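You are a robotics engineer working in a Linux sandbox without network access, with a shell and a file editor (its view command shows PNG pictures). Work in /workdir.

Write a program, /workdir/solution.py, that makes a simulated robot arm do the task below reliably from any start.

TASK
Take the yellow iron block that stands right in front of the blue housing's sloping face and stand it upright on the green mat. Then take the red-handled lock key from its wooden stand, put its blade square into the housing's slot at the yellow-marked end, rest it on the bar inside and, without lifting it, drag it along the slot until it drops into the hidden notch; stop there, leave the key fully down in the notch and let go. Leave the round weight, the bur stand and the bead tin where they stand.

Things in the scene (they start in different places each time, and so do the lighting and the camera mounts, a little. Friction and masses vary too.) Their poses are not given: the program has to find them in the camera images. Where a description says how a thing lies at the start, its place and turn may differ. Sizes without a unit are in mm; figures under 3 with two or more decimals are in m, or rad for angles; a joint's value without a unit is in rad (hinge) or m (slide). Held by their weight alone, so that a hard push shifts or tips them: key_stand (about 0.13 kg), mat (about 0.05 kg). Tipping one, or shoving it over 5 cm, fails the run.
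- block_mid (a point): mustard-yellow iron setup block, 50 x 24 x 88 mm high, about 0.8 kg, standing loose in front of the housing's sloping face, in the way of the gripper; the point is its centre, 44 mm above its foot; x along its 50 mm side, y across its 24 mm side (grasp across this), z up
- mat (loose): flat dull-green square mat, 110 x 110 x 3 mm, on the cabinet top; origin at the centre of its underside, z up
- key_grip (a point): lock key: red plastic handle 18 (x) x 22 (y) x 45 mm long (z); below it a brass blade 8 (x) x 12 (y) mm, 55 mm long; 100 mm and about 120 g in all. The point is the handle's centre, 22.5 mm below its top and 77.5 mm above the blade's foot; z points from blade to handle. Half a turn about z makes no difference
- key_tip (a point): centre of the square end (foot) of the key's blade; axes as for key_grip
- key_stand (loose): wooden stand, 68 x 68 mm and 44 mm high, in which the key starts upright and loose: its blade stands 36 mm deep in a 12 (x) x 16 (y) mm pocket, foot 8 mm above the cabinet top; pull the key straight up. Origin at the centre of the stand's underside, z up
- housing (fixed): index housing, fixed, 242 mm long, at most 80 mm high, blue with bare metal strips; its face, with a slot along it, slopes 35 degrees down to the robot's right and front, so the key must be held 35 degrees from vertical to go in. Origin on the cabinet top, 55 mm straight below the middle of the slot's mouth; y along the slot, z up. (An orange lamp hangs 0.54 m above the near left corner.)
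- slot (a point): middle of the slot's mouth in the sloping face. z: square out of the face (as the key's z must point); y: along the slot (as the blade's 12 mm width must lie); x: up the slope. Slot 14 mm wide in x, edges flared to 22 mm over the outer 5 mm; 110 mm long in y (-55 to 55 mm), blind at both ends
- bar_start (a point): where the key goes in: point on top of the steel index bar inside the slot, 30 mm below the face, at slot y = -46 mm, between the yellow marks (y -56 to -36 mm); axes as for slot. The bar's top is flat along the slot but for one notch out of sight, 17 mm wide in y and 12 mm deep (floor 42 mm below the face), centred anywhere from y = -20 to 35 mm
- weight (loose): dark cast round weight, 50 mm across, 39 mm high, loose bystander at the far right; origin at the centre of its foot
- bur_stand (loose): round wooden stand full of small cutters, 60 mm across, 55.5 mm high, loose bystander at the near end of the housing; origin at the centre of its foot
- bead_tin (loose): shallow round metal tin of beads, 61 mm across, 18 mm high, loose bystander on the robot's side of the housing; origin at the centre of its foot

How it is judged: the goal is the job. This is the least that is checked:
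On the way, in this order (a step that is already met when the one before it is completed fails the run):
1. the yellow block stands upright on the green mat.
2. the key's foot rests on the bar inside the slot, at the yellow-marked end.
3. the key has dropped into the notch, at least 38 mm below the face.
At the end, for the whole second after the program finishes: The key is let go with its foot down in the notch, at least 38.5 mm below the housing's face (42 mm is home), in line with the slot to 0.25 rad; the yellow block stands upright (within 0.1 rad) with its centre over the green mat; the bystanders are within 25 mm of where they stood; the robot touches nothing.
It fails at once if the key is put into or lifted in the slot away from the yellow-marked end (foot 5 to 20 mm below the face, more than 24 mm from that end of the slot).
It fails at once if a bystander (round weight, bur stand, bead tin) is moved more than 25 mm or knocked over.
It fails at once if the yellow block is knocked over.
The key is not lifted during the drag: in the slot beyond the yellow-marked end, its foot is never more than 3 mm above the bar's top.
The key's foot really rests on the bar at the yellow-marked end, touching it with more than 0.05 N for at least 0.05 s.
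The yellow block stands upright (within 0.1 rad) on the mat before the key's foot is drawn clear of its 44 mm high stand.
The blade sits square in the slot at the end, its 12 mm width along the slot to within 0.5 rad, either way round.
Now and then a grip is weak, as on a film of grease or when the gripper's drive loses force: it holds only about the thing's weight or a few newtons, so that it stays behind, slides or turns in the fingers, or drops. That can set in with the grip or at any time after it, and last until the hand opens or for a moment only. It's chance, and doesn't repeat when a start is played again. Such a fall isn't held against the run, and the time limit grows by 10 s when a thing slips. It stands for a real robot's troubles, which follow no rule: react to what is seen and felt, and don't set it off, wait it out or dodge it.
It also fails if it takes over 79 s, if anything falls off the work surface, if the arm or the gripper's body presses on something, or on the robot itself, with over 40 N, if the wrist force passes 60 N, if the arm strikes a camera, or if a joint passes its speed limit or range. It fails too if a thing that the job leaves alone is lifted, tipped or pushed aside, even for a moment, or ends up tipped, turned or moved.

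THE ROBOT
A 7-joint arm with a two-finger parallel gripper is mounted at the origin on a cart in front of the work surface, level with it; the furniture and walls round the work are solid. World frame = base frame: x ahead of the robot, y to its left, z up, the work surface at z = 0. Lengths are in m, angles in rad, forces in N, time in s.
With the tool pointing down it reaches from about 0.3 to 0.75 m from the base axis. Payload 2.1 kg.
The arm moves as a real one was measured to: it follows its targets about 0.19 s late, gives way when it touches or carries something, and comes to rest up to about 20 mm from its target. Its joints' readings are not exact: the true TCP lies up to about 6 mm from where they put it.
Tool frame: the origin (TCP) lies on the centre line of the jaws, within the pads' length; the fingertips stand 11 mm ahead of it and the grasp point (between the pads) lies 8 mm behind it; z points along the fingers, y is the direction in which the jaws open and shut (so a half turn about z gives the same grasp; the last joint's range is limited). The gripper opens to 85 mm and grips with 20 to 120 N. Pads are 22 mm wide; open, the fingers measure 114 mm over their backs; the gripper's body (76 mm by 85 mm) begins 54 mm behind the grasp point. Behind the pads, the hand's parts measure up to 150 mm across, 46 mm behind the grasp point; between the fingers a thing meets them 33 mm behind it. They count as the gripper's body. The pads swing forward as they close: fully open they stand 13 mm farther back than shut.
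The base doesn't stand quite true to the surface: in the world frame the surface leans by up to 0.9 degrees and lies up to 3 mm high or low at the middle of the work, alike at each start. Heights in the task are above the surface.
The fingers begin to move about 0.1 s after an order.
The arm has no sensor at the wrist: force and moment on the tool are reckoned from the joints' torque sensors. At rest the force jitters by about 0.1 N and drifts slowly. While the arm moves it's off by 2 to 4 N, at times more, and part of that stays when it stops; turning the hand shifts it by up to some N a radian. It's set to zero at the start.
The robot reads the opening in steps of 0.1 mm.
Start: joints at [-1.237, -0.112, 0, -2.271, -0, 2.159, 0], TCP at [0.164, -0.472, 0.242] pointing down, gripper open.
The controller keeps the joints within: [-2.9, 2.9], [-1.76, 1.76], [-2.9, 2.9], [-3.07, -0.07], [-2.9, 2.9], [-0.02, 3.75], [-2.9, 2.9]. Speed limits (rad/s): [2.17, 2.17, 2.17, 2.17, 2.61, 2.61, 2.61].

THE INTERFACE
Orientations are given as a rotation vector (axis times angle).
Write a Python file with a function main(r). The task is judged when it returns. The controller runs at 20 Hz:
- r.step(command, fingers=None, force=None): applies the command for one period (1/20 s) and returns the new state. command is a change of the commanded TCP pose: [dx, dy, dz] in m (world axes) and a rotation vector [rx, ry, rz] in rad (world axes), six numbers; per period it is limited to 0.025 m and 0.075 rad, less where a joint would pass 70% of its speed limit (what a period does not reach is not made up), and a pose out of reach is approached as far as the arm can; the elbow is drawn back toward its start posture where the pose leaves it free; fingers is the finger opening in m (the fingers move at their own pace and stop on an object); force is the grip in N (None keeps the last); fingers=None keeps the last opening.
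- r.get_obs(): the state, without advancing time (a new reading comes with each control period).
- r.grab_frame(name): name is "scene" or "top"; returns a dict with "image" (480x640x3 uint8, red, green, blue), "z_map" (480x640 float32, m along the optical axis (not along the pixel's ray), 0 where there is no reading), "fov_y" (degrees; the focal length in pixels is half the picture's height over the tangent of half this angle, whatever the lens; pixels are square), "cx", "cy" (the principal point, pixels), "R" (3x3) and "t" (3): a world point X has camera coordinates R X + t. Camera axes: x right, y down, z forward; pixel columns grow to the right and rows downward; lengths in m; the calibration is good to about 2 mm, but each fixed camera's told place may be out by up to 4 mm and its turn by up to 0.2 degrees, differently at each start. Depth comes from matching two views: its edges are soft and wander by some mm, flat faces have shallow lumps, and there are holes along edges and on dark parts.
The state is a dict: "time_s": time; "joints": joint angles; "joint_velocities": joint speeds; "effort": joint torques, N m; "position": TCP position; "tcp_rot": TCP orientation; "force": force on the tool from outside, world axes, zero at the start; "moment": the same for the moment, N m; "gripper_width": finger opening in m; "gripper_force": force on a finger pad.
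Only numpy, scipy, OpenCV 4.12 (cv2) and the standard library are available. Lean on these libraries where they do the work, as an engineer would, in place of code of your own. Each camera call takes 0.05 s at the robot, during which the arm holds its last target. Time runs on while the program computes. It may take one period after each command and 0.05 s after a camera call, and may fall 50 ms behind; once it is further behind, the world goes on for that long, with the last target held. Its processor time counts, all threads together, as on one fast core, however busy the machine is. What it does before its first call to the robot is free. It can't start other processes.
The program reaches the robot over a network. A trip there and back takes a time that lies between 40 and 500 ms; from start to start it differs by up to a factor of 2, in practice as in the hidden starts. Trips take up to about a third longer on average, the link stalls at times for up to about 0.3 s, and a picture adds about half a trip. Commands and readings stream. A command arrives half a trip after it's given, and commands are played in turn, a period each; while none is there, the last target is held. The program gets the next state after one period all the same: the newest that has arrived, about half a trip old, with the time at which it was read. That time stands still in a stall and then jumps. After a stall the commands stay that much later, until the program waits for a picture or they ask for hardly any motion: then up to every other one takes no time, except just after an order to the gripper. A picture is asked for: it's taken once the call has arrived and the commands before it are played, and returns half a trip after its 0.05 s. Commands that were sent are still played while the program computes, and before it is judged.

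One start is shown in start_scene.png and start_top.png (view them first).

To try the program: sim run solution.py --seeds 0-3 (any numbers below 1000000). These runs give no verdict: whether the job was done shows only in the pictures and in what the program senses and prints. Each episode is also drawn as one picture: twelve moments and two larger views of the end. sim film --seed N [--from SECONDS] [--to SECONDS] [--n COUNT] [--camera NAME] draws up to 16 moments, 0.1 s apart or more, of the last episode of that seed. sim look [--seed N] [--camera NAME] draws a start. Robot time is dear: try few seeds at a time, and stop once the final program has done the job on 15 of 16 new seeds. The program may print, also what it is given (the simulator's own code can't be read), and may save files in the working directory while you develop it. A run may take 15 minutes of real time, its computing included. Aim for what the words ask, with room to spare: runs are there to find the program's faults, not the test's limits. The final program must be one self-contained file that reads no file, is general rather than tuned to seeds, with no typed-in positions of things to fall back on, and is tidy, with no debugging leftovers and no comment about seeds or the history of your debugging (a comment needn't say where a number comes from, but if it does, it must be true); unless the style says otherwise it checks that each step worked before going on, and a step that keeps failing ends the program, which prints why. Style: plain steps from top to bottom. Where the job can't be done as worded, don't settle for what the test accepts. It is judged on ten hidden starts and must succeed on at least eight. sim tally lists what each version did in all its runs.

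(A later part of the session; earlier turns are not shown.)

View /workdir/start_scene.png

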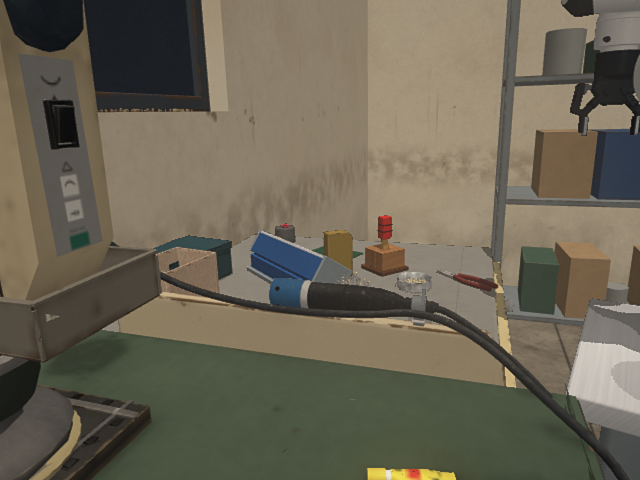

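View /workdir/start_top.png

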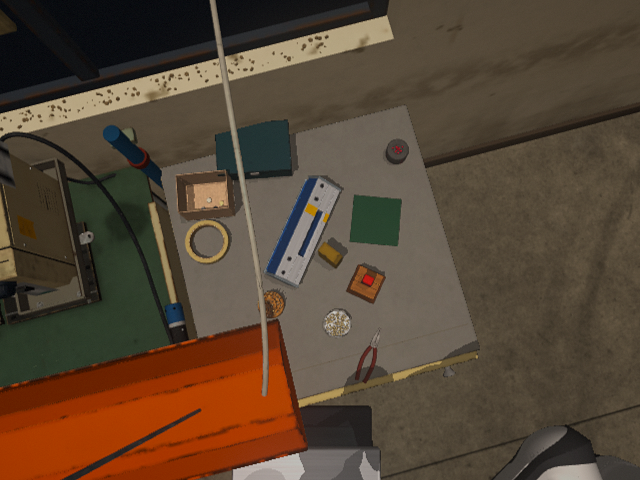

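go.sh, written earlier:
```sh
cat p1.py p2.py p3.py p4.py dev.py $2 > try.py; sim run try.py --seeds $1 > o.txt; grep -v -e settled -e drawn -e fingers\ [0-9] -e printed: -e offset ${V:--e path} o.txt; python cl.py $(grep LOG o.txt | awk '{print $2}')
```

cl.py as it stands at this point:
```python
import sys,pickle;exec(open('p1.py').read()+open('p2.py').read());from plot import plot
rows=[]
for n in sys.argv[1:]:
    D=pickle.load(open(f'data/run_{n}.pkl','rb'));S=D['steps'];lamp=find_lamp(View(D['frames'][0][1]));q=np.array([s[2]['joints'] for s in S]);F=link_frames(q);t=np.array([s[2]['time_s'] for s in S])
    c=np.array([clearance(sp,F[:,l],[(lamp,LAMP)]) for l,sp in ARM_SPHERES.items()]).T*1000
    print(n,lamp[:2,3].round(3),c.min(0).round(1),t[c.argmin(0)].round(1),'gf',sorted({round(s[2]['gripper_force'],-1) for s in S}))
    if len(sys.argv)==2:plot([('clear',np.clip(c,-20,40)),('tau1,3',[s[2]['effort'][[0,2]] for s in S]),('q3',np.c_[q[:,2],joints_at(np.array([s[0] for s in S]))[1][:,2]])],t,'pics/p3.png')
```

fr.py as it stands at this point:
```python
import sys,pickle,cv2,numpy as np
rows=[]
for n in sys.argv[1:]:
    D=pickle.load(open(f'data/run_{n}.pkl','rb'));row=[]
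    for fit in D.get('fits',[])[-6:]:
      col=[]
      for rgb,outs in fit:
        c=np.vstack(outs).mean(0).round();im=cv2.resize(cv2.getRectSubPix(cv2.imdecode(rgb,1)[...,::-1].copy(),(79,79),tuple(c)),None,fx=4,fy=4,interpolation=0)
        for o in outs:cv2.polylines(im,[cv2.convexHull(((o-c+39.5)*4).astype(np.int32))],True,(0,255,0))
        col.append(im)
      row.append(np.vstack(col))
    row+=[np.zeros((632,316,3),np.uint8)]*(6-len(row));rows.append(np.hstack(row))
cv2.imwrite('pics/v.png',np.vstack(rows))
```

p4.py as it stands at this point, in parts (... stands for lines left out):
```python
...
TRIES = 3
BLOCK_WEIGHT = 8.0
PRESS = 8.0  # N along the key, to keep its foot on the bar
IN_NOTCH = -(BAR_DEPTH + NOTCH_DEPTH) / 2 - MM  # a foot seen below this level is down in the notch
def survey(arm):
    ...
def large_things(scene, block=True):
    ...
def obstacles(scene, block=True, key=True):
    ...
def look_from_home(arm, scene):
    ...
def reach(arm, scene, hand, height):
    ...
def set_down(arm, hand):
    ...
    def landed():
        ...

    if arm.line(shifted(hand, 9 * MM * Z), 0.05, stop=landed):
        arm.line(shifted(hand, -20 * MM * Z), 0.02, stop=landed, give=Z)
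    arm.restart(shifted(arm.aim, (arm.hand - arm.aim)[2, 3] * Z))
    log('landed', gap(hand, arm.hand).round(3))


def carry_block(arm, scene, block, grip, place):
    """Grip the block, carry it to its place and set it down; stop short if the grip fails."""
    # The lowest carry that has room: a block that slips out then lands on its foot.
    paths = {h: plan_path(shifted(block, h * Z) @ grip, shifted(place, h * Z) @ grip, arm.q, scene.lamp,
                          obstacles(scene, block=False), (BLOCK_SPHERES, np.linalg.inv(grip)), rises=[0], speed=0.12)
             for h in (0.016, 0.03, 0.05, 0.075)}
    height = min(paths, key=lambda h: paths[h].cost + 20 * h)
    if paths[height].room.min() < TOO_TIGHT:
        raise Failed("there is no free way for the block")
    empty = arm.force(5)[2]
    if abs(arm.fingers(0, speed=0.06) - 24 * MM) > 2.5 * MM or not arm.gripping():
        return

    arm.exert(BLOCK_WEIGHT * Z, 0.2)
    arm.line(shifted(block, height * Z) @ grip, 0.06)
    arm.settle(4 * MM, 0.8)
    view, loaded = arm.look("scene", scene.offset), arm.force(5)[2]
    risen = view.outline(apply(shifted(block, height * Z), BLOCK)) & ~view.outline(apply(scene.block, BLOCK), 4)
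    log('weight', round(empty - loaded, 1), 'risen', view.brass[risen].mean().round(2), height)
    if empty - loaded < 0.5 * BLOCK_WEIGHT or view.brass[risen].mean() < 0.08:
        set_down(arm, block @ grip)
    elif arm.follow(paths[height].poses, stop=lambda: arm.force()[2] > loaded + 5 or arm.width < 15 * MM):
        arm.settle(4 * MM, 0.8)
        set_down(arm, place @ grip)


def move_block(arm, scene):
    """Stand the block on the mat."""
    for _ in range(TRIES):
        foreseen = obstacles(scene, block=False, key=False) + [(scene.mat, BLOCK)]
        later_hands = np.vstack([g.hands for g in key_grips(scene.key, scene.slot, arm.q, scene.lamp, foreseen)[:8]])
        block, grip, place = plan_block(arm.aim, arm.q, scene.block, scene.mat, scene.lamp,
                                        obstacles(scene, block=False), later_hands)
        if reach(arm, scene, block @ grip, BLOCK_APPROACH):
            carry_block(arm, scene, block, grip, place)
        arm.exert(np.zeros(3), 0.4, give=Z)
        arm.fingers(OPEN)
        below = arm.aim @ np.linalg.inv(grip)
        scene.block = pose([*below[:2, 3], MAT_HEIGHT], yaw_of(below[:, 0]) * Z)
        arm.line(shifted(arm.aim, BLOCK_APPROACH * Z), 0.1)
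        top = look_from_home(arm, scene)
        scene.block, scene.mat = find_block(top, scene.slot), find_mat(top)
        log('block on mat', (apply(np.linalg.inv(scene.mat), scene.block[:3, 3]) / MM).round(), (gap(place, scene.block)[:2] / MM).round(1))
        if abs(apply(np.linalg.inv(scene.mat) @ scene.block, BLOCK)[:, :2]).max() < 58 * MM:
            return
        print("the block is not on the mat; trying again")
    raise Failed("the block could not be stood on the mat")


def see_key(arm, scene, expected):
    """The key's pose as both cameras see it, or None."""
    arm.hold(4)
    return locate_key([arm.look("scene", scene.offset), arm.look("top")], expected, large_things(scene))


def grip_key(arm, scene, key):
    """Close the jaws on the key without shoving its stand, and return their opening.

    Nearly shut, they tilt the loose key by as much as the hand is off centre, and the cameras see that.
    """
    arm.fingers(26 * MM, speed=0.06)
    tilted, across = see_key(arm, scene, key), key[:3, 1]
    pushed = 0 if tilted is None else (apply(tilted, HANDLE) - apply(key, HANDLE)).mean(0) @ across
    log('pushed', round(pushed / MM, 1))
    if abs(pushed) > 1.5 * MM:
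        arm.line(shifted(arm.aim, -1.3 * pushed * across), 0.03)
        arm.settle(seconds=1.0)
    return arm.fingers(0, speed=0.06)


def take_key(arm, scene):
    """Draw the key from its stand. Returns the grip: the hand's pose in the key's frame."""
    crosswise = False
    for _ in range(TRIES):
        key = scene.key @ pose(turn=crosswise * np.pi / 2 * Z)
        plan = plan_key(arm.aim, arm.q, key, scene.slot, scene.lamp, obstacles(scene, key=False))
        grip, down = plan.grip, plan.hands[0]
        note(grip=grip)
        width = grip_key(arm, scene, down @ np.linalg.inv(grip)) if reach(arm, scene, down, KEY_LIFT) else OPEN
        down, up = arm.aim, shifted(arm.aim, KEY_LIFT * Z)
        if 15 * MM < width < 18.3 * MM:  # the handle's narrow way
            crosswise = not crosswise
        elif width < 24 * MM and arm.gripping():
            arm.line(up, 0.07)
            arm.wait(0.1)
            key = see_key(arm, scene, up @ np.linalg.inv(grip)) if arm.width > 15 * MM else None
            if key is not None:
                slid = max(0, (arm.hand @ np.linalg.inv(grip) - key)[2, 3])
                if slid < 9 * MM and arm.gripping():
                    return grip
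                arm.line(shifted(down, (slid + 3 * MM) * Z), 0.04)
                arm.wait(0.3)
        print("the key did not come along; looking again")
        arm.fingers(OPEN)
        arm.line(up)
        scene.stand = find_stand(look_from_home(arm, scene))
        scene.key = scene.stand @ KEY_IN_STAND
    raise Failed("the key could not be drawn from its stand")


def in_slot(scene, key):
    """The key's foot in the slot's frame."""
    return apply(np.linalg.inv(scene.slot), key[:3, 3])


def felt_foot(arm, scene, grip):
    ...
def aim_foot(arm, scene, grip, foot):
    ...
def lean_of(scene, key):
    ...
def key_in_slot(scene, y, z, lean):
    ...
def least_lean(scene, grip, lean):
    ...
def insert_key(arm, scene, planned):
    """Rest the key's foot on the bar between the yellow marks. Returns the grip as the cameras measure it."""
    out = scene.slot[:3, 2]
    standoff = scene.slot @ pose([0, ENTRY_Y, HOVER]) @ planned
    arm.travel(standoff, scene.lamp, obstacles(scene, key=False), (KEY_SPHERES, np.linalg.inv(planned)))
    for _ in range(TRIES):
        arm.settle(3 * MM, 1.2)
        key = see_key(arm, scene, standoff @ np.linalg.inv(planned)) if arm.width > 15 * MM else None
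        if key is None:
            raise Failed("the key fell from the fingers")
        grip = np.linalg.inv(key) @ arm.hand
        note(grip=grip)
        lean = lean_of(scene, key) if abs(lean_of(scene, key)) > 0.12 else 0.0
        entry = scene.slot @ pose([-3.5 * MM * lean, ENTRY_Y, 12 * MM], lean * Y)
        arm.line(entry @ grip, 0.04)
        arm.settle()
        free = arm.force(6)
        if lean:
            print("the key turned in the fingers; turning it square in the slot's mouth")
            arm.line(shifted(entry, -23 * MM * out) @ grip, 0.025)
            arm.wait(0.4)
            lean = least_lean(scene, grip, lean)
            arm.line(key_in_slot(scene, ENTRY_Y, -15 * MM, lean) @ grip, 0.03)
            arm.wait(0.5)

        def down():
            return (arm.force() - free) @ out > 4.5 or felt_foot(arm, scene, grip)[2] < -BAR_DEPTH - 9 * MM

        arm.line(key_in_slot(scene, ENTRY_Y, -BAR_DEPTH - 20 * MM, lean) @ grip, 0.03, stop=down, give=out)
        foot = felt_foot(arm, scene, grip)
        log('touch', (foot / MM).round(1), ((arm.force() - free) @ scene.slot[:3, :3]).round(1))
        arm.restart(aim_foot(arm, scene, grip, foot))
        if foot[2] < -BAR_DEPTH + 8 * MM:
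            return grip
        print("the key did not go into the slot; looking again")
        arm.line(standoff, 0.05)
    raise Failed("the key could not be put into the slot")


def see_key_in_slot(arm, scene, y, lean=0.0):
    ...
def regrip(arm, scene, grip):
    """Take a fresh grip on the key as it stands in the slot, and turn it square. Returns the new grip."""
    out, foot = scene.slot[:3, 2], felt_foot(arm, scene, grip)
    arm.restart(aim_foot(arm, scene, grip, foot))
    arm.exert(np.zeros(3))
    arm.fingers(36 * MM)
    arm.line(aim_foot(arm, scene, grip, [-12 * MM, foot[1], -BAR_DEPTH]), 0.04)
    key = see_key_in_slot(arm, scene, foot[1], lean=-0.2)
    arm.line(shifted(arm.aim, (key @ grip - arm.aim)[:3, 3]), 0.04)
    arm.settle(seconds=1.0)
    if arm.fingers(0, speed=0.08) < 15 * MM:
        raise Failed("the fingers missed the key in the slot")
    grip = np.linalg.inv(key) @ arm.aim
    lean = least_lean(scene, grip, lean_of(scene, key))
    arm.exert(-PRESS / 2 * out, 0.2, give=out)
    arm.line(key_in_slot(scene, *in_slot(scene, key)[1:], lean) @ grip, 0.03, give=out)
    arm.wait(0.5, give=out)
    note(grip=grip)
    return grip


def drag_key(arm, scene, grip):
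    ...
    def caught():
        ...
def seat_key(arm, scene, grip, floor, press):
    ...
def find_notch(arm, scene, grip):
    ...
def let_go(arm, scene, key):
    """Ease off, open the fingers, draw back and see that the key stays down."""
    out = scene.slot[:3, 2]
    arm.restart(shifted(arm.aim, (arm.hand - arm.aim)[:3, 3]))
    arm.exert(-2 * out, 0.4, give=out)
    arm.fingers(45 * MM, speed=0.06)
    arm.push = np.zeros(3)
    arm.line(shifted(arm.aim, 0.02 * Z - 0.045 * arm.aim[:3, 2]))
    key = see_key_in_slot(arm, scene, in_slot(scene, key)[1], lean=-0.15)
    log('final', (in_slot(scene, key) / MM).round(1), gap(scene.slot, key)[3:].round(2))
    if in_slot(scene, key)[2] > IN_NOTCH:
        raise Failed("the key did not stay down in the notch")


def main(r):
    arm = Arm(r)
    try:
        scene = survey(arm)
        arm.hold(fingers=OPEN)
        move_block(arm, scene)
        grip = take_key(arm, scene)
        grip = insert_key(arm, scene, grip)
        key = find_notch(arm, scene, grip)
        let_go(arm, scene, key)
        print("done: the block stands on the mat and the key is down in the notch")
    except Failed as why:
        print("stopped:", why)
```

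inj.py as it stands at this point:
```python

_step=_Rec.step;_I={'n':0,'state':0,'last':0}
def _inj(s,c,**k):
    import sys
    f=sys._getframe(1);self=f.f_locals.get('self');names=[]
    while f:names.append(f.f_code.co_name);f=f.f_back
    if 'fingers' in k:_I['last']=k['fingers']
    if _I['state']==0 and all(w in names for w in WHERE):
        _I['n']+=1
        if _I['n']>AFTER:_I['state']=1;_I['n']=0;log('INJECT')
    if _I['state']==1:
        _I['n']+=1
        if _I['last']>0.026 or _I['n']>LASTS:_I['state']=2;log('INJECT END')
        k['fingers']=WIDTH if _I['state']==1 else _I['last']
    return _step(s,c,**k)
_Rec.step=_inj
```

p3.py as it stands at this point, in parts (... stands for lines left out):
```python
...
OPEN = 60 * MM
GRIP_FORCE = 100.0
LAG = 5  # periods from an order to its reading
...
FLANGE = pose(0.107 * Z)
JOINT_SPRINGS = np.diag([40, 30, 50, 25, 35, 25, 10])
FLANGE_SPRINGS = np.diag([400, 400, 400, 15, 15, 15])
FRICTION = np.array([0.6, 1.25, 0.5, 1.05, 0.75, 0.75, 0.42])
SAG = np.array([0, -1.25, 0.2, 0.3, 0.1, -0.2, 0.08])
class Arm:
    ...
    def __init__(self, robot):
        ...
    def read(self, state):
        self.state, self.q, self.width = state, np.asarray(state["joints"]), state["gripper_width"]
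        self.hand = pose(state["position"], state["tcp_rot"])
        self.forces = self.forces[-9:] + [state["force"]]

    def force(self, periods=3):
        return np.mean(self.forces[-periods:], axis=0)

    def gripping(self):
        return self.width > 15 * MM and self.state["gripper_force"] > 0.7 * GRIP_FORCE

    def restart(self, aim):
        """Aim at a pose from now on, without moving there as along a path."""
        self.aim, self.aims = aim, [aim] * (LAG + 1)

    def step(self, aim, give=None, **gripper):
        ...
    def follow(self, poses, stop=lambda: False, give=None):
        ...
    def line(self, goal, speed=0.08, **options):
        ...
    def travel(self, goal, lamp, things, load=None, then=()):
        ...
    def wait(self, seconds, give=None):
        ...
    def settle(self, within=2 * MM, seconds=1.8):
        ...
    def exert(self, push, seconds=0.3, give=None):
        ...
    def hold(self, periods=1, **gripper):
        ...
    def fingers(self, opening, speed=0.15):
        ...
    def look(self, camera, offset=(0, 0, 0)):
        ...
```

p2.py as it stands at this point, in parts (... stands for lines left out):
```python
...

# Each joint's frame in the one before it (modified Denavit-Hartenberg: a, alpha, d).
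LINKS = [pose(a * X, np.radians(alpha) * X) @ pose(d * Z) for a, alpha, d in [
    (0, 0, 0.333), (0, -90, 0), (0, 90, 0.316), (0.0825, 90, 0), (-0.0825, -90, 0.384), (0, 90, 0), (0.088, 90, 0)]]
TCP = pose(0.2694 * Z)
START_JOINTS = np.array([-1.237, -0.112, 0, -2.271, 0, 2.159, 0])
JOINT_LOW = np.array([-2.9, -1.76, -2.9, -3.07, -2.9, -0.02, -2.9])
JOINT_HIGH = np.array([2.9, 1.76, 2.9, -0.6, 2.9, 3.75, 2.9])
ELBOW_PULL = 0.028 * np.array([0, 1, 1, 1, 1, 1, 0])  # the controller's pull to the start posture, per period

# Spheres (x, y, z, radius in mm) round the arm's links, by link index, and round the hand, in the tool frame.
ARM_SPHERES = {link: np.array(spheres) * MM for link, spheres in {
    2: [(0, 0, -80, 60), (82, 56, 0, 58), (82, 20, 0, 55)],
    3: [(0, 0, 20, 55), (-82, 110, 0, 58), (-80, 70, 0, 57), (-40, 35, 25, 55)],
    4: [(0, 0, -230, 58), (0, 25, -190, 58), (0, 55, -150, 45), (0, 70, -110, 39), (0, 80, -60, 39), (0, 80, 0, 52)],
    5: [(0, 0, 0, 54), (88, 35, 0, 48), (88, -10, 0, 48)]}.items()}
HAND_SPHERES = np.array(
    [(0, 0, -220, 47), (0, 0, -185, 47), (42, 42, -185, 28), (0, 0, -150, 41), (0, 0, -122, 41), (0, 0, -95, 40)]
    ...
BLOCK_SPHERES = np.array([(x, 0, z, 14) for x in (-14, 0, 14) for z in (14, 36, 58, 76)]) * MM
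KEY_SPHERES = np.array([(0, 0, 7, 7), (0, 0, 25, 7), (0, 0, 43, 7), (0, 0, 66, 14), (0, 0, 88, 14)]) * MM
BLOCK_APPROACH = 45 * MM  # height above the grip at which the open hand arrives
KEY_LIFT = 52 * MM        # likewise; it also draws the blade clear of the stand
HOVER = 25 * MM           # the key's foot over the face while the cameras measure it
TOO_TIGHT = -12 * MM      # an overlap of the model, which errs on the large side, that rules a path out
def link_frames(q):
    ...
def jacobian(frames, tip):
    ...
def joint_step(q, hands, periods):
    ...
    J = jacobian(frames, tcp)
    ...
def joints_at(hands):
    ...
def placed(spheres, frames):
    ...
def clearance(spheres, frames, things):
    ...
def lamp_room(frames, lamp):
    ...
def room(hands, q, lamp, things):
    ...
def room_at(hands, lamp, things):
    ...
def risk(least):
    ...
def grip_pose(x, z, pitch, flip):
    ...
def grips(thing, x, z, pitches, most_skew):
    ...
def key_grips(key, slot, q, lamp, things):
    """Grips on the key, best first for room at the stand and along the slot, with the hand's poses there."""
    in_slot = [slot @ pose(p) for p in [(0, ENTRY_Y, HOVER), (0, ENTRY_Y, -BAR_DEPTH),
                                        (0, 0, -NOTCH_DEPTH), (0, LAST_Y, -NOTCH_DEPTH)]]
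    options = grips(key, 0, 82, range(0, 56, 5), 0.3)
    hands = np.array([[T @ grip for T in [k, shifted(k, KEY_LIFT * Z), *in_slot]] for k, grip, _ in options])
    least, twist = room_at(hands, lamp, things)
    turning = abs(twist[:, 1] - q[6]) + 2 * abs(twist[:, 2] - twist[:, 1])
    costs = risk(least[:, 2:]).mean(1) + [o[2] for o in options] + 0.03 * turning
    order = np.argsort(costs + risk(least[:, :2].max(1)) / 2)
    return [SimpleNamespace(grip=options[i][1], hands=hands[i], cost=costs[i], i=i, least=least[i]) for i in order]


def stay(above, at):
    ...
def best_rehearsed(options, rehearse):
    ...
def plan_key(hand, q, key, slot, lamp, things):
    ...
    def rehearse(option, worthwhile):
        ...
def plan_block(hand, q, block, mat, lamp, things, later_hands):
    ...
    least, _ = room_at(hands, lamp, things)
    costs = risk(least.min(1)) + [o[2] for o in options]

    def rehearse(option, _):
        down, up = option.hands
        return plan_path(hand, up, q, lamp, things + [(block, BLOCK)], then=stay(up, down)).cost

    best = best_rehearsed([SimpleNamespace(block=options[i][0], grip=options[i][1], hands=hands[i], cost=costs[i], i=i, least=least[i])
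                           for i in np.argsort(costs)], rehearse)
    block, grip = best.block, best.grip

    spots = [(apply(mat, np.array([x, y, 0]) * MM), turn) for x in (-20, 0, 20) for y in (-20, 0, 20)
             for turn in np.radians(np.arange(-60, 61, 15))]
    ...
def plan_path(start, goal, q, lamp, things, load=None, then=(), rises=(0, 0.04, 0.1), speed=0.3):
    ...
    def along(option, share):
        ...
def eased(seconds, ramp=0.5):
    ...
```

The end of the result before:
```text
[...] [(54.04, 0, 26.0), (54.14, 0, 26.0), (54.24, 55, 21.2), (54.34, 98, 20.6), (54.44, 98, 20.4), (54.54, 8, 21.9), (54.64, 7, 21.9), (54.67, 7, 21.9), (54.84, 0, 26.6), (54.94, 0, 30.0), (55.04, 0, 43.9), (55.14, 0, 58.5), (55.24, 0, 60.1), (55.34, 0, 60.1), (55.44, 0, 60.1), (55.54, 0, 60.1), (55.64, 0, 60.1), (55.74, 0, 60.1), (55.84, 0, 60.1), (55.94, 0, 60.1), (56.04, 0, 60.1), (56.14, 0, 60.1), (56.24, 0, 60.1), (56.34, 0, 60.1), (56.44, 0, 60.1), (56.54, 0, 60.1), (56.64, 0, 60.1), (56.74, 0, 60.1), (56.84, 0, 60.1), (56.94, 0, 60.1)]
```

```bash
cd /workdir; cat > rb.py <<'E'
import sys,pickle;exec(open('p1.py').read())
row=[]
for n in sys.argv[1:]:
    D=pickle.load(open(f'data/run_{n}.pkl','rb'));F=D['frames'];top=View(F[0][1]);sl=find_slot(top);b=find_block(top,sl);off=camera_offset(View(F[1][1]),find_stand(top)@KEY_IN_STAND);col=[]
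    for i in(1,2):
        v=View(F[i][1],off);im=v.rgb[...,::-1].copy();im[v.brass]=(0,255,255);c=v.project(b[:3,3]+.05*Z).round();im=cv2.resize(cv2.getRectSubPix(im,(79,89),tuple(c)),None,fx=4,fy=4,interpolation=0)
        for h,k in((0,(0,0,255)),(.016,(0,255,0))):cv2.polylines(im,[cv2.convexHull(((v.project(apply(shifted(b,h*Z),BLOCK))-c+[39.5,44.5])*4).astype(np.int32))],True,k)
        col.append(im)
    row.append(np.vstack(col))
cv2.imwrite('pics/v.png',np.hstack(row))
E
python rb.py 1f95 a5a6 dfa3 7e86 49c4 4ee7
```

View /workdir/pics/v.png

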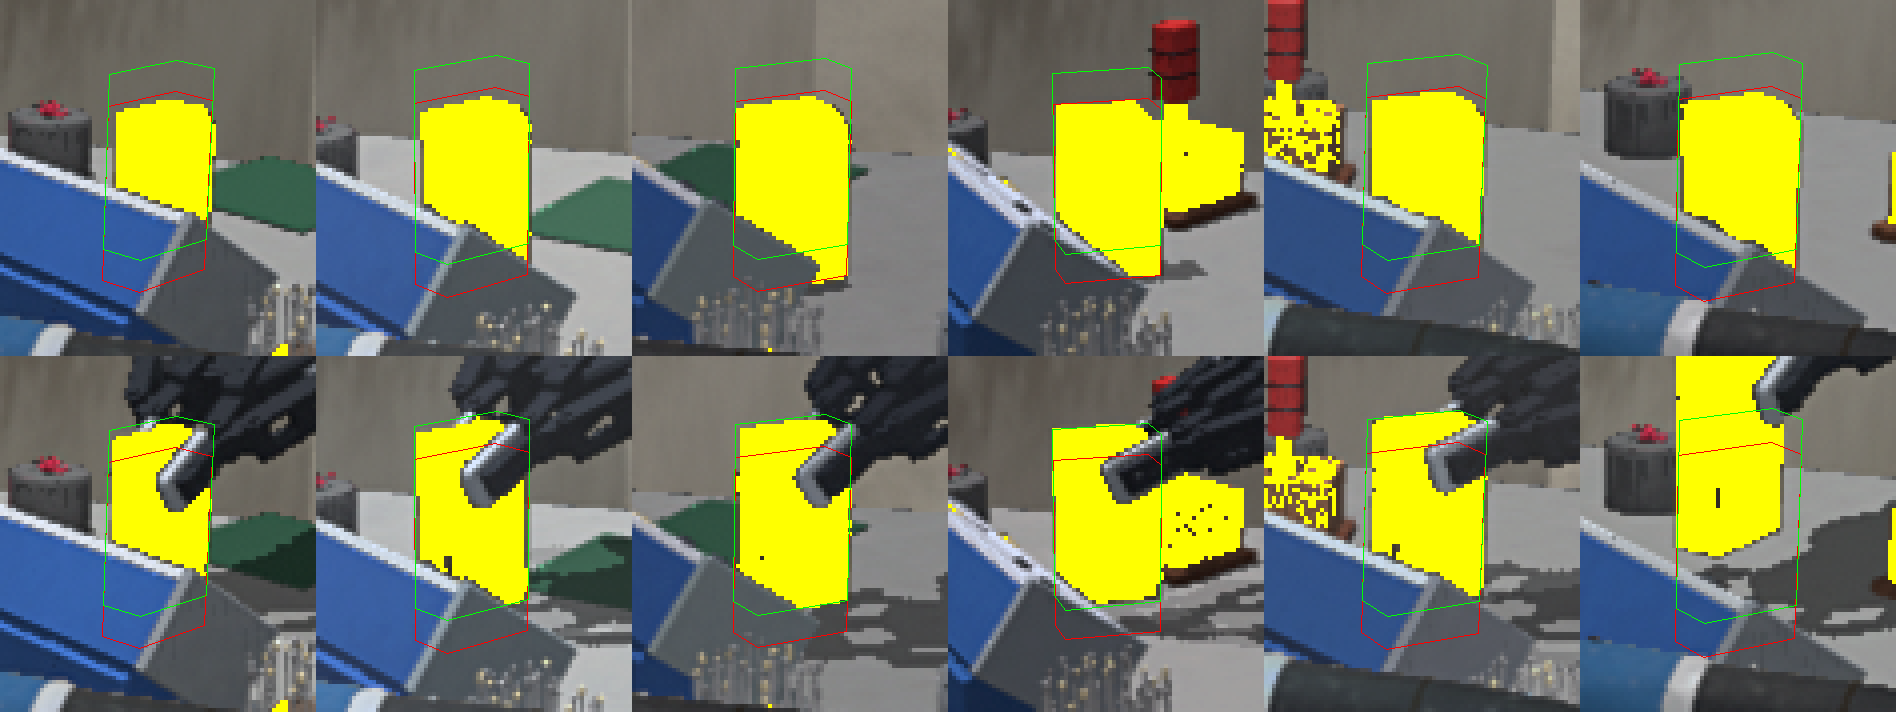

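```bash
cd /workdir; python - <<'E'
s=open('p4.py').read()
def rep(a,b):
    global s
    assert s.count(a)==1,a
    s=s.replace(a,b)
a=s.index("def carry_block(");b=s.index("def move_block(")
s=s[:a]+'''def open_again(arm, hand):
    """Let go of a thing that is poorly held and bring the open hand back to where it grips."""
    print("the grip is weak; gripping afresh")
    arm.exert(np.zeros(3), 0.2, give=Z)
    arm.fingers(45 * MM)
    arm.line(hand)
    arm.settle(seconds=1.0)


def lift_block(arm, scene, hand, height, before):
    """Lift the gripped block; True if it is felt and seen to come along, else it is set down again."""
    empty = arm.force(5)[2]
    arm.exert(BLOCK_WEIGHT * Z, 0.2)
    arm.line(shifted(hand, height * Z), 0.06)
    arm.settle(4 * MM, 0.8)
    view, corners = arm.look("scene", scene.offset), apply(scene.block, BLOCK)
    above = view.outline(corners + height * Z) & ~view.outline(corners) & ~before.brass
    log('weight', round(empty - arm.force(5)[2], 1), 'risen', view.brass[above].mean().round(2), height)
    if arm.gripping() and empty - arm.force(5)[2] > 0.4 * BLOCK_WEIGHT and view.brass[above].mean() > 0.2:
        return True
    set_down(arm, hand)
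    return False


def carry_block(arm, scene, block, grip, place):
    """Grip the block, carry it to its place and set it down; stop short if the grip fails."""
    before = arm.look("scene", scene.offset)
    if not reach(arm, scene, block @ grip, BLOCK_APPROACH):
        return
    # The lowest carry that has room: a block that slips out then lands on its foot.
    paths = {h: plan_path(shifted(block, h * Z) @ grip, shifted(place, h * Z) @ grip, arm.q, scene.lamp,
                          obstacles(scene, block=False), (BLOCK_SPHERES, np.linalg.inv(grip)), rises=[0], speed=0.12)
             for h in (0.016, 0.03, 0.05, 0.075)}
    height = min(paths, key=lambda h: paths[h].cost + 20 * h)
    if paths[height].room.min() < TOO_TIGHT:
        raise Failed("there is no free way for the block")
    for _ in range(TRIES):
        if abs(arm.fingers(0, speed=0.06) - 24 * MM) > 2.5 * MM:
            return
        if arm.gripping() and lift_block(arm, scene, block @ grip, height, before):
            loaded = arm.force(5)[2]
            if arm.follow(paths[height].poses, stop=lambda: arm.force()[2] > loaded + 5 or arm.width < 15 * MM):
                arm.settle(4 * MM, 0.8)
                set_down(arm, place @ grip)
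            return
        open_again(arm, block @ grip)


'''+s[b:]
rep('''        if reach(arm, scene, block @ grip, BLOCK_APPROACH):
            carry_block(arm, scene, block, grip, place)
        arm.exert''','''        carry_block(arm, scene, block, grip, place)
        arm.exert''')
a=s.index("def grip_key(");b=s.index("def in_slot(")
s=s[:a]+'''def centre_jaws(arm, scene, key):
    """Centre the jaws on the key, so that gripping it will not shove its stand.

    Nearly shut, they tilt the loose key by as much as the hand is off centre, and the cameras see that.
    """
    arm.fingers(26 * MM, speed=0.06)
    tilted, across = see_key(arm, scene, key), key[:3, 1]
    pushed = 0 if tilted is None else (apply(tilted, HANDLE) - apply(key, HANDLE)).mean(0) @ across
    log('pushed', round(pushed / MM, 1))
    if abs(pushed) > 1.5 * MM:
        arm.line(shifted(arm.aim, -1.3 * pushed * across), 0.03)
        arm.settle(seconds=1.0)


def lift_key(arm, scene, grip):
    """Lift the gripped key; True if it is seen to come along, else it is lowered into its stand again."""
    down, up = arm.aim, shifted(arm.aim, KEY_LIFT * Z)
    if arm.line(up, 0.07, stop=lambda: not arm.gripping() and (arm.aim - down)[2, 3] < KEY_LIFT - 10 * MM):
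        arm.wait(0.1)
        expected = arm.hand @ np.linalg.inv(grip)
        key = see_key(arm, scene, expected)
        if key is not None and (expected - key)[2, 3] < 10 * MM and arm.width > 15 * MM:
            return True
    if arm.width > 15 * MM:
        loaded = arm.force(4)[2]
        arm.line(shifted(down, 3 * MM * Z), 0.04, stop=lambda: arm.force()[2] > loaded + 5)
        arm.wait(0.2, give=Z)
    return False


def take_key(arm, scene):
    """Draw the key from its stand. Returns the grip: the hand's pose in the key's frame."""
    crosswise = False
    for _ in range(TRIES):
        key = scene.key @ pose(turn=crosswise * np.pi / 2 * Z)
        plan = plan_key(arm.aim, arm.q, key, scene.slot, scene.lamp, obstacles(scene, key=False))
        note(grip=plan.grip)
        if reach(arm, scene, plan.hands[0], KEY_LIFT):
            centre_jaws(arm, scene, plan.hands[0] @ np.linalg.inv(plan.grip))
            down = arm.aim
            for _ in range(2 * TRIES):
                if not 18.3 * MM < arm.fingers(0, speed=0.06) < 24 * MM:
                    break
                if lift_key(arm, scene, plan.grip):
                    return plan.grip
                open_again(arm, down)
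            if 15 * MM < arm.width <= 18.3 * MM:  # the handle's narrow way
                crosswise = not crosswise
        print("the key is not gripped as it should be; looking again")
        arm.fingers(OPEN)
        arm.line(plan.hands[1])
        scene.stand = find_stand(look_from_home(arm, scene))
        scene.key = scene.stand @ KEY_IN_STAND
    raise Failed("the key could not be drawn from its stand")


'''+s[b:]
open('p4.py','w').write(s)
E
sed -i 's/-e drawn/-e drawn,/' go.sh
(cat inj.py; echo "WHERE=['lift_key','line'];AFTER=6;LASTS=9999;WIDTH=0.0224") > i1.py;  bash go.sh 100 i1.py;
(cat inj.py; echo "WHERE=['carry_block','follow'];AFTER=150;LASTS=9999;WIDTH=0.0246") | sed "s/all(w in names for w in WHERE)/names[1:3]==['follow','carry_block']/; s/AFTER=150/AFTER=18/" > i2.py;  bash go.sh 103 i2.py; sim tally | tail -3
```

```text
seed 100: ran (47.63 s, 1.82 s of it while the program computed)
  peaks (forces smoothed over 0.04 s; joint_speed as a share of its limit): {'wrist_N': 10.4, 'joint_speed': 0.55}
    0.6 grip 35 1 2 [18. 19.] 1.03
    0.6 place -45.0 33.0
    7.5 weight 10.1 risen 0.73 0.016
    11.4 landed [ 0.002 -0.001  0.001 -0.    -0.01  -0.   ]
    16.5 block on mat [-15. -29.  -3.] [ 5.3 -8.7]
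    16.8 grip 35 0 4 [18.  2. 51. 33. 21. 21.] 1.28
    23.5 key fit [ 4.5 -8.5 -1.6] [-0.     0.084] [42, 5, 87, 0] 0.98
    23.5 pushed -8.5
    26.0 INJECT
    the grip is weak; gripping afresh
    27.4 INJECT END
    31.2 key fit [ 0.6 -7.3  8. ] [-0.005  0.031] [38, 122, 93, 0] 0.99
    34.5 key fit [-0.9 -0.1  4.7] [-0.004 -0.007] [119, 148, 164, 32] 0.98
    37.6 touch [ -0.9 -44.3 -31.8] [-0.4  0.7  4.9]
    38.2 key fit [-1.  -5.   5.9] [0.    0.015] [136, 38, 151, 0] 0.91
    38.2 felt [  0.8 -48.3 -31.8] seen [ -2.2 -49.3 -31.1]
    38.8 bar [ -0.2 -44.  -31.9]
    41.9 drop True [ -1.4  15.4 -34.3]
    43.6 key fit [-2.3 -3.6 -6. ] [-0.012  0.058] [141, 8, 150, 0] 0.98
    43.6 felt [ -0.9  13.9 -44.3] seen [ -7.   10.7 -42.9]
    46.3 key fit [-1.5  1.7 -5.7] [-0.003  0.021] [260, 9, 171, 0] 0.99
    46.3 final [  1.   12.1 -43.1] [ 0.1  -0.08 -0.  ]
    done: the block stands on the mat and the key is down in the notch
    LOG 7e86
1 run
7e86 [ 0.242 -0.031] [ 18.3  47.7  66.8 211.7] [19.2 18.9 18.8 18.8] gf [0.0, 10.0, 60.0, 80.0, 100.0]
seed 103: ran (55.31 s, 2.16 s of it while the program computed)
  peaks (forces smoothed over 0.04 s; joint_speed as a share of its limit): {'wrist_N': 11.39, 'joint_speed': 0.48}
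    0.5 grip 25 1 2 [31. 27.] 0.68
    0.5 place 0.0 68.0
    7.6 weight 8.8 risen 0.45 0.016
    8.5 INJECT
    9.2 INJECT END
    13.7 block on mat [82. 31. -3.] [-17.8  85.8]
    the block is not on the mat; trying again
    13.9 grip 15 0 2 [53. 40.] 0.55
    13.9 place 0.0 64.0
    23.3 weight 8.8 risen 0.4 0.016
    25.8 landed [-0.001 -0.     0.003  0.001  0.004  0.   ]
    31.3 block on mat [-0. -0. -3.] [ 0.2 -1.1]
    31.5 grip 35 1 2 [23. 20. 57. 23. 21. 21.] 0.82
    37.7 key fit [ 1.   0.5 -3.7] [-0.003 -0.041] [40, 3, 0, 0] 0.96
    37.7 pushed 0.5
    40.0 key fit [-1.3  4.6  3.4] [-0.009  0.002] [45, 125, 79, 0] 0.98
    43.1 key fit [ 4.4 -1.3 -1.6] [-0.011  0.031] [156, 172, 175, 11] 0.98
    46.5 touch [ -1.2 -43.7 -31. ] [-0.9  0.6  6. ]
    47.3 key fit [-1.2 -2.4  5.8] [-0.006  0.023] [152, 28, 166, 0] 0.98
    47.3 felt [ -1.  -46.7 -31.2] seen [ -3.  -46.6 -31.2]
    47.9 bar [ -2.4 -43.9 -31.2]
    49.6 drop True [ -3.  -12.3 -34.5]
    51.3 key fit [-3.8 -0.1 -5.3] [-0.006 -0.019] [167, 0, 168, 0] 0.98
    51.3 felt [ -5.6 -15.1 -43.2] seen [ -2.2 -15.8 -42.3]
    54.0 key fit [-4.2  0.2 -5.4] [-0.003 -0.043] [299, 0, 190, 0] 0.95
    54.0 final [  3.4 -15.8 -42.4] [ 0.19 -0.06 -0.  ]
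    done: the block stands on the mat and the key is down in the notch
    LOG 1f95
1 run
1f95 [ 0.244 -0.019] [ 23.8  21.2  17.3 157.1] [ 3.4 39.  33.9 39.5] gf [0.0, 10.0, 50.0, 60.0, 70.0, 80.0, 90.0, 100.0]
version 17, try.py: 1 runs, on seeds 100; peak wrist force 10 N, highest fall 0 mm, largest shift of a thing to be left alone 4 mm
version 18, try.py: 1 runs, on seeds 103; peak wrist force 11 N, highest fall 0 mm, largest shift of a thing to be left alone 6 mm
The program as it stands hasn't run.
```

```bash
cd /workdir; python - <<'E'
def rep(a,b):
    global s
    assert s.count(a)==1,a
    s=s.replace(a,b)
s=open('p4.py').read()
rep('''        expected = arm.hand @ np.linalg.inv(grip)
        key = see_key(arm, scene, expected)
        if key is not None and (expected - key)[2, 3] < 10 * MM and arm.width > 15 * MM:''','''        key = see_key(arm, scene, up @ np.linalg.inv(grip))
        if key is not None and (arm.hand - key @ grip)[2, 3] < 10 * MM and arm.holding():''')
rep("    if arm.width > 15 * MM:\n        loaded","    if arm.holding():\n        loaded")
rep("or arm.width < 15 * MM):","or not arm.holding()):")
rep("if arm.width > 15 * MM else None","if arm.holding() else None")
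rep("if 15 * MM < arm.width <= 18.3 * MM:  # the handle's narrow way","if arm.holding() and arm.width <= 18.3 * MM:  # the jaws are across the handle's narrow way")
rep('''    if arm.fingers(0, speed=0.08) < 15 * MM:
''','''    arm.fingers(0, speed=0.08)
    if not arm.holding():
''')
rep('''        if abs(apply(np.linalg.inv(scene.mat) @ scene.block, BLOCK)[:, :2]).max() < 58 * MM:
            return
''','''        on_mat = np.linalg.inv(scene.mat) @ scene.block
        if abs(apply(on_mat, BLOCK)[:, :2]).max() < 58 * MM:
            print(f"the block stands on the mat, {np.hypot(*on_mat[:2, 3]) / MM:.0f} mm from its middle")
            return
''')
rep('''        raise Failed("the key did not stay down in the notch")
''','''        raise Failed("the key did not stay down in the notch")
    print(f"the key stands in the notch, its foot {-in_slot(scene, key)[2] / MM:.1f} mm below the face")
''')
rep('''        print("done: the block stands on the mat and the key is down in the notch")
''','')
rep('''        if foot[2] < -BAR_DEPTH + 8 * MM:
''','''        if foot[2] < -BAR_DEPTH + 8 * MM:
''')
open('p4.py','w').write(s)
s=open('p3.py').read()
rep('''    def gripping(self):
        return self.width > 15 * MM and self.state''','''    def holding(self):
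        """Whether something keeps the closed fingers apart."""
        return self.width > 15 * MM

    def gripping(self):
        """Whether that thing is squeezed about as hard as ordered."""
        return self.holding() and self.state''')
open('p3.py','w').write(s)
s=open('p2.py').read()
rep("-0.6, 2.9, 3.75, 2.9])","-0.6, 2.9, 3.75, 2.9])  # the fourth keeps the elbow from stretching out")
open('p2.py','w').write(s)
E
cat > build.sh <<'E'
cat p1.py p2.py p3.py p4.py | grep -v -E '^\s+(log|note)\(' | sed 's/, i=i, least=least\[i\]//' > solution.py
E
bash build.sh; python -m pyflakes solution.py; python -c "import solution"; grep -n -E 'log|note\(|seed' solution.py; awk 'length>125' solution.py; sed -n '/^# -* the job/,$p' solution.py
```

```text
266:    mask = cv2.morphologyEx(mask.astype(np.uint8), cv2.MORPH_CLOSE, np.ones((7, 7), np.uint8))
    + [(0, side * y, z, r) for side in (-1, 1) for y, z, r in [(45, -80, 22), (50, -54, 22), (40, -27, 15), (37, -2, 14)]]) * MM
# ---------------------------------------------------------------- the job

TRIES = 3
BLOCK_WEIGHT = 8.0
PRESS = 8.0  # N along the key, to keep its foot on the bar
IN_NOTCH = -(BAR_DEPTH + NOTCH_DEPTH) / 2 - MM  # a foot seen below this level is down in the notch


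def survey(arm):
    """Find everything, with the arm at its start pose."""
    top = arm.look("top")
    scene = SimpleNamespace(home=arm.hand, lamp=find_lamp(top), slot=find_slot(top), mat=find_mat(top))
    scene.block, scene.stand = find_block(top, scene.slot), find_stand(top)
    scene.key = scene.stand @ KEY_IN_STAND
    scene.clutter = find_clutter(top, large_things(scene) + [(scene.key, HANDLE)])
    scene.offset = camera_offset(arm.look("scene"), scene.key)
    return scene


def large_things(scene, block=True):
    return [(scene.slot, HOUSING), (scene.stand, STAND)] + [(scene.block, BLOCK)] * block


def obstacles(scene, block=True, key=True):
    return scene.clutter + large_things(scene, block) + [(scene.key, HANDLE)] * key


def look_from_home(arm, scene):
    """Take the empty hand out of the top camera's way, let the elbow swing back, and look."""
    arm.travel(scene.home, scene.lamp, obstacles(scene))
    arm.wait(0.8)
    return arm.look("top")


def reach(arm, scene, hand, height):
    """Bring the open hand down around a thing; False if it does not get there."""
    above = shifted(hand, height * Z)
    arm.travel(above, scene.lamp, obstacles(scene), then=stay(above, hand))
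    arm.settle(5 * MM, 1.0)
    free = arm.force(5)[2]
    return arm.line(hand, stop=lambda: arm.force()[2] > free + 7) and arm.settle() < 8 * MM


def set_down(arm, hand):
    """Lower the held block until it lands, which it should at about this pose of the hand."""
    loaded = arm.force(5)[2]

    def landed():
        return arm.force(2)[2] > loaded + 3.5

    if arm.line(shifted(hand, 9 * MM * Z), 0.05, stop=landed):
        arm.line(shifted(hand, -20 * MM * Z), 0.02, stop=landed, give=Z)
    arm.restart(shifted(arm.aim, (arm.hand - arm.aim)[2, 3] * Z))


def open_again(arm, hand):
    """Let go of a thing that is poorly held and bring the open hand back to where it grips."""
    print("the grip is weak; gripping afresh")
    arm.exert(np.zeros(3), 0.2, give=Z)
    arm.fingers(45 * MM)
    arm.line(hand)
    arm.settle(seconds=1.0)


def lift_block(arm, scene, hand, height, before):
    """Lift the gripped block; True if it is felt and seen to come along, else it is set down again."""
    empty = arm.force(5)[2]
    arm.exert(BLOCK_WEIGHT * Z, 0.2)
    arm.line(shifted(hand, height * Z), 0.06)
    arm.settle(4 * MM, 0.8)
    view, corners = arm.look("scene", scene.offset), apply(scene.block, BLOCK)
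    above = view.outline(corners + height * Z) & ~view.outline(corners) & ~before.brass
    if arm.gripping() and empty - arm.force(5)[2] > 0.4 * BLOCK_WEIGHT and view.brass[above].mean() > 0.2:
        return True
    set_down(arm, hand)
    return False


def carry_block(arm, scene, block, grip, place):
    """Grip the block, carry it to its place and set it down; stop short if the grip fails."""
    before = arm.look("scene", scene.offset)
    if not reach(arm, scene, block @ grip, BLOCK_APPROACH):
        return
    # The lowest carry that has room: a block that slips out then lands on its foot.
    paths = {h: plan_path(shifted(block, h * Z) @ grip, shifted(place, h * Z) @ grip, arm.q, scene.lamp,
                          obstacles(scene, block=False), (BLOCK_SPHERES, np.linalg.inv(grip)), rises=[0], speed=0.12)
             for h in (0.016, 0.03, 0.05, 0.075)}
    height = min(paths, key=lambda h: paths[h].cost + 20 * h)
    if paths[height].room.min() < TOO_TIGHT:
        raise Failed("there is no free way for the block")
    for _ in range(TRIES):
        if abs(arm.fingers(0, speed=0.06) - 24 * MM) > 2.5 * MM:
            return
        if arm.gripping() and lift_block(arm, scene, block @ grip, height, before):
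            loaded = arm.force(5)[2]
            if arm.follow(paths[height].poses, stop=lambda: arm.force()[2] > loaded + 5 or not arm.holding()):
                arm.settle(4 * MM, 0.8)
                set_down(arm, place @ grip)
            return
        open_again(arm, block @ grip)


def move_block(arm, scene):
    """Stand the block on the mat."""
    for _ in range(TRIES):
        foreseen = obstacles(scene, block=False, key=False) + [(scene.mat, BLOCK)]
        later_hands = np.vstack([g.hands for g in key_grips(scene.key, scene.slot, arm.q, scene.lamp, foreseen)[:8]])
        block, grip, place = plan_block(arm.aim, arm.q, scene.block, scene.mat, scene.lamp,
                                        obstacles(scene, block=False), later_hands)
        carry_block(arm, scene, block, grip, place)
        arm.exert(np.zeros(3), 0.4, give=Z)
        arm.fingers(OPEN)
        below = arm.aim @ np.linalg.inv(grip)
        scene.block = pose([*below[:2, 3], MAT_HEIGHT], yaw_of(below[:, 0]) * Z)
        arm.line(shifted(arm.aim, BLOCK_APPROACH * Z), 0.1)
        top = look_from_home(arm, scene)
        scene.block, scene.mat = find_block(top, scene.slot), find_mat(top)
        on_mat = np.linalg.inv(scene.mat) @ scene.block
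        if abs(apply(on_mat, BLOCK)[:, :2]).max() < 58 * MM:
            print(f"the block stands on the mat, {np.hypot(*on_mat[:2, 3]) / MM:.0f} mm from its middle")
            return
        print("the block is not on the mat; trying again")
    raise Failed("the block could not be stood on the mat")


def see_key(arm, scene, expected):
    """The key's pose as both cameras see it, or None."""
    arm.hold(4)
    return locate_key([arm.look("scene", scene.offset), arm.look("top")], expected, large_things(scene))


def centre_jaws(arm, scene, key):
    """Centre the jaws on the key, so that gripping it will not shove its stand.

    Nearly shut, they tilt the loose key by as much as the hand is off centre, and the cameras see that.
    """
    arm.fingers(26 * MM, speed=0.06)
    tilted, across = see_key(arm, scene, key), key[:3, 1]
    pushed = 0 if tilted is None else (apply(tilted, HANDLE) - apply(key, HANDLE)).mean(0) @ across
    if abs(pushed) > 1.5 * MM:
        arm.line(shifted(arm.aim, -1.3 * pushed * across), 0.03)
        arm.settle(seconds=1.0)


def lift_key(arm, scene, grip):
    """Lift the gripped key; True if it is seen to come along, else it is lowered into its stand again."""
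    down, up = arm.aim, shifted(arm.aim, KEY_LIFT * Z)
    if arm.line(up, 0.07, stop=lambda: not arm.gripping() and (arm.aim - down)[2, 3] < KEY_LIFT - 10 * MM):
        arm.wait(0.1)
        key = see_key(arm, scene, up @ np.linalg.inv(grip))
        if key is not None and (arm.hand - key @ grip)[2, 3] < 10 * MM and arm.holding():
            return True
    if arm.holding():
        loaded = arm.force(4)[2]
        arm.line(shifted(down, 3 * MM * Z), 0.04, stop=lambda: arm.force()[2] > loaded + 5)
        arm.wait(0.2, give=Z)
    return False


def take_key(arm, scene):
    """Draw the key from its stand. Returns the grip: the hand's pose in the key's frame."""
    crosswise = False
    for _ in range(TRIES):
        key = scene.key @ pose(turn=crosswise * np.pi / 2 * Z)
        plan = plan_key(arm.aim, arm.q, key, scene.slot, scene.lamp, obstacles(scene, key=False))
        if reach(arm, scene, plan.hands[0], KEY_LIFT):
            centre_jaws(arm, scene, plan.hands[0] @ np.linalg.inv(plan.grip))
            down = arm.aim
            for _ in range(2 * TRIES):
                if not 18.3 * MM < arm.fingers(0, speed=0.06) < 24 * MM:
                    break
                if lift_key(arm, scene, plan.grip):
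                    return plan.grip
                open_again(arm, down)
            if arm.holding() and arm.width <= 18.3 * MM:  # the jaws are across the handle's narrow way
                crosswise = not crosswise
        print("the key is not gripped as it should be; looking again")
        arm.fingers(OPEN)
        arm.line(plan.hands[1])
        scene.stand = find_stand(look_from_home(arm, scene))
        scene.key = scene.stand @ KEY_IN_STAND
    raise Failed("the key could not be drawn from its stand")


def in_slot(scene, key):
    """The key's foot in the slot's frame."""
    return apply(np.linalg.inv(scene.slot), key[:3, 3])


def felt_foot(arm, scene, grip):
    """The foot in the slot's frame, going by the joints."""
    return in_slot(scene, arm.hand @ np.linalg.inv(grip))


def aim_foot(arm, scene, grip, foot):
    """The hand's present aim, shifted so as to put the foot at a place in the slot's frame."""
    return shifted(arm.aim, apply(scene.slot, np.asarray(foot)) - (arm.aim @ np.linalg.inv(grip))[:3, 3])


def lean_of(scene, key):
    """How far the key is from square to the face, positive toward the vertical."""
    return gap(scene.slot, key)[3:] @ scene.slot[:3, 1]


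def key_in_slot(scene, y, z, lean):
    """The pose of a key that leans in the slot, its foot at y and z."""
    return scene.slot @ pose([lean * (z + BAR_DEPTH / 2), y, z], lean * Y)


def least_lean(scene, grip, lean):
    """What is left of a key's lean when the hand turns it toward square as far as the arm has room."""
    leans = np.linspace(0, lean, 7)
    hands = np.array([[key_in_slot(scene, y, -NOTCH_DEPTH, a) @ grip for y in (ENTRY_Y, 0, LAST_Y)] for a in leans])
    least, _ = room_at(hands, scene.lamp, obstacles(scene, key=False))
    return leans[np.argmin(risk(least).mean(1) + 15 * abs(leans))]


def insert_key(arm, scene, planned):
    """Rest the key's foot on the bar between the yellow marks. Returns the grip as the cameras measure it."""
    out = scene.slot[:3, 2]
    standoff = scene.slot @ pose([0, ENTRY_Y, HOVER]) @ planned
    arm.travel(standoff, scene.lamp, obstacles(scene, key=False), (KEY_SPHERES, np.linalg.inv(planned)))
    for _ in range(TRIES):
        arm.settle(3 * MM, 1.2)
        key = see_key(arm, scene, standoff @ np.linalg.inv(planned)) if arm.holding() else None
        if key is None:
            raise Failed("the key fell from the fingers")
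        grip = np.linalg.inv(key) @ arm.hand
        lean = lean_of(scene, key) if abs(lean_of(scene, key)) > 0.12 else 0.0
        entry = scene.slot @ pose([-3.5 * MM * lean, ENTRY_Y, 12 * MM], lean * Y)
        arm.line(entry @ grip, 0.04)
        arm.settle()
        free = arm.force(6)
        if lean:
            print("the key turned in the fingers; turning it square in the slot's mouth")
            arm.line(shifted(entry, -23 * MM * out) @ grip, 0.025)
            arm.wait(0.4)
            lean = least_lean(scene, grip, lean)
            arm.line(key_in_slot(scene, ENTRY_Y, -15 * MM, lean) @ grip, 0.03)
            arm.wait(0.5)

        def down():
            return (arm.force() - free) @ out > 4.5 or felt_foot(arm, scene, grip)[2] < -BAR_DEPTH - 9 * MM

        arm.line(key_in_slot(scene, ENTRY_Y, -BAR_DEPTH - 20 * MM, lean) @ grip, 0.03, stop=down, give=out)
        foot = felt_foot(arm, scene, grip)
        arm.restart(aim_foot(arm, scene, grip, foot))
        if foot[2] < -BAR_DEPTH + 8 * MM:
            return grip
        print("the key did not go into the slot; looking again")
        arm.line(standoff, 0.05)
    raise Failed("the key could not be put into the slot")


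def see_key_in_slot(arm, scene, y, lean=0.0):
    key = see_key(arm, scene, key_in_slot(scene, y, IN_NOTCH, lean))
    if key is None or in_slot(scene, key)[2] > -BAR_DEPTH + 8 * MM:
        raise Failed("the key is not seen in the slot")
    return key


def regrip(arm, scene, grip):
    """Take a fresh grip on the key as it stands in the slot, and turn it square. Returns the new grip."""
    out, foot = scene.slot[:3, 2], felt_foot(arm, scene, grip)
    arm.restart(aim_foot(arm, scene, grip, foot))
    arm.exert(np.zeros(3))
    arm.fingers(36 * MM)
    arm.line(aim_foot(arm, scene, grip, [-12 * MM, foot[1], -BAR_DEPTH]), 0.04)
    key = see_key_in_slot(arm, scene, foot[1], lean=-0.2)
    arm.line(shifted(arm.aim, (key @ grip - arm.aim)[:3, 3]), 0.04)
    arm.settle(seconds=1.0)
    arm.fingers(0, speed=0.08)
    if not arm.holding():
        raise Failed("the fingers missed the key in the slot")
    grip = np.linalg.inv(key) @ arm.aim
    lean = least_lean(scene, grip, lean_of(scene, key))
    arm.exert(-PRESS / 2 * out, 0.2, give=out)
    arm.line(key_in_slot(scene, *in_slot(scene, key)[1:], lean) @ grip, 0.03, give=out)
    arm.wait(0.5, give=out)
    return grip


def drag_key(arm, scene, grip):
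    """Press the foot on the bar and drag it along; True when it drops, False at the slot's far end."""
    out, along, trim = scene.slot[:3, 2], scene.slot[:3, 1], arm.trim.copy()
    arm.exert(-PRESS * out, 0.3, give=out)
    arm.wait(0.3, give=out)
    start, resting = felt_foot(arm, scene, grip), arm.force(4)
    levels = [start[2]] * 20
    way = 1 if start[1] < LAST_Y else -1

    def caught():
        levels.append(felt_foot(arm, scene, grip)[2])
        return levels[-1] < levels[-20] - 2 * MM or way * (resting - arm.force()) @ along > 1.2 * PRESS

    end = LAST_Y + 5 * MM if way > 0 else ENTRY_Y + 12 * MM
    stopped = not arm.line(aim_foot(arm, scene, grip, [start[0], end, start[2]]), 0.02, stop=caught, give=out)
    foot = felt_foot(arm, scene, grip)
    arm.trim = trim
    arm.restart(aim_foot(arm, scene, grip, foot - stopped * way * 2 * MM * Y))
    return stopped and (levels[-1] < levels[-20] - MM or foot[1] < LAST_Y)


def seat_key(arm, scene, grip, floor, press):
    """Press the key down toward the notch's floor."""
    out = scene.slot[:3, 2]
    x, y, _ = in_slot(scene, arm.aim @ np.linalg.inv(grip))
    arm.exert(-press * out, 0.1, give=out)
    arm.line(aim_foot(arm, scene, grip, [x, y, floor]), 0.03, give=out)
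    arm.wait(0.4, give=out)


def find_notch(arm, scene, grip):
    """Drag the key into the notch and seat it, checking with the cameras. Returns its pose."""
    bar, dropped, press = felt_foot(arm, scene, grip)[2], False, PRESS
    seen_bar = None
    for _ in range(2 * TRIES + 2):
        key = see_key_in_slot(arm, scene, felt_foot(arm, scene, grip)[1])
        felt, seen = felt_foot(arm, scene, grip), in_slot(scene, key)
        seen_bar = seen_bar or np.clip(seen[2], -BAR_DEPTH - 3 * MM, -BAR_DEPTH)
        if seen[2] < min(IN_NOTCH, seen_bar - 8 * MM) and felt[2] < bar - 10 * MM:
            return key
        if seen[2] > felt[2] + 6 * MM or lean_of(scene, key) > 0.16 or not arm.gripping():
            print("the key slid or turned in the fingers; gripping it afresh")
            grip, bar = regrip(arm, scene, grip), seen_bar
            dropped = felt_foot(arm, scene, grip)[2] < bar - 4 * MM
        elif dropped and (felt[2] < bar - 1.5 * MM and seen[2] < seen_bar - MM):
            print("the key is not fully down; pressing harder")
            press = min(press + 4, 2 * PRESS)
            seat_key(arm, scene, grip, bar - (NOTCH_DEPTH - BAR_DEPTH), press)
        else:
            bar = felt[2]
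            dropped = drag_key(arm, scene, grip)
            if dropped:
                seat_key(arm, scene, grip, bar - (NOTCH_DEPTH - BAR_DEPTH), press)
    raise Failed("the key could not be brought down into the notch")


def let_go(arm, scene, key):
    """Ease off, open the fingers, draw back and see that the key stays down."""
    out = scene.slot[:3, 2]
    arm.restart(shifted(arm.aim, (arm.hand - arm.aim)[:3, 3]))
    arm.exert(-2 * out, 0.4, give=out)
    arm.fingers(45 * MM, speed=0.06)
    arm.push = np.zeros(3)
    arm.line(shifted(arm.aim, 0.02 * Z - 0.045 * arm.aim[:3, 2]))
    key = see_key_in_slot(arm, scene, in_slot(scene, key)[1], lean=-0.15)
    if in_slot(scene, key)[2] > IN_NOTCH:
        raise Failed("the key did not stay down in the notch")
    print(f"the key stands in the notch, its foot {-in_slot(scene, key)[2] / MM:.1f} mm below the face")


def main(r):
    arm = Arm(r)
    try:
        scene = survey(arm)
        arm.hold(fingers=OPEN)
        move_block(arm, scene)
        grip = take_key(arm, scene)
        grip = insert_key(arm, scene, grip)
        key = find_notch(arm, scene, grip)
        let_go(arm, scene, key)
    except Failed as why:
        print("stopped:", why)
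```

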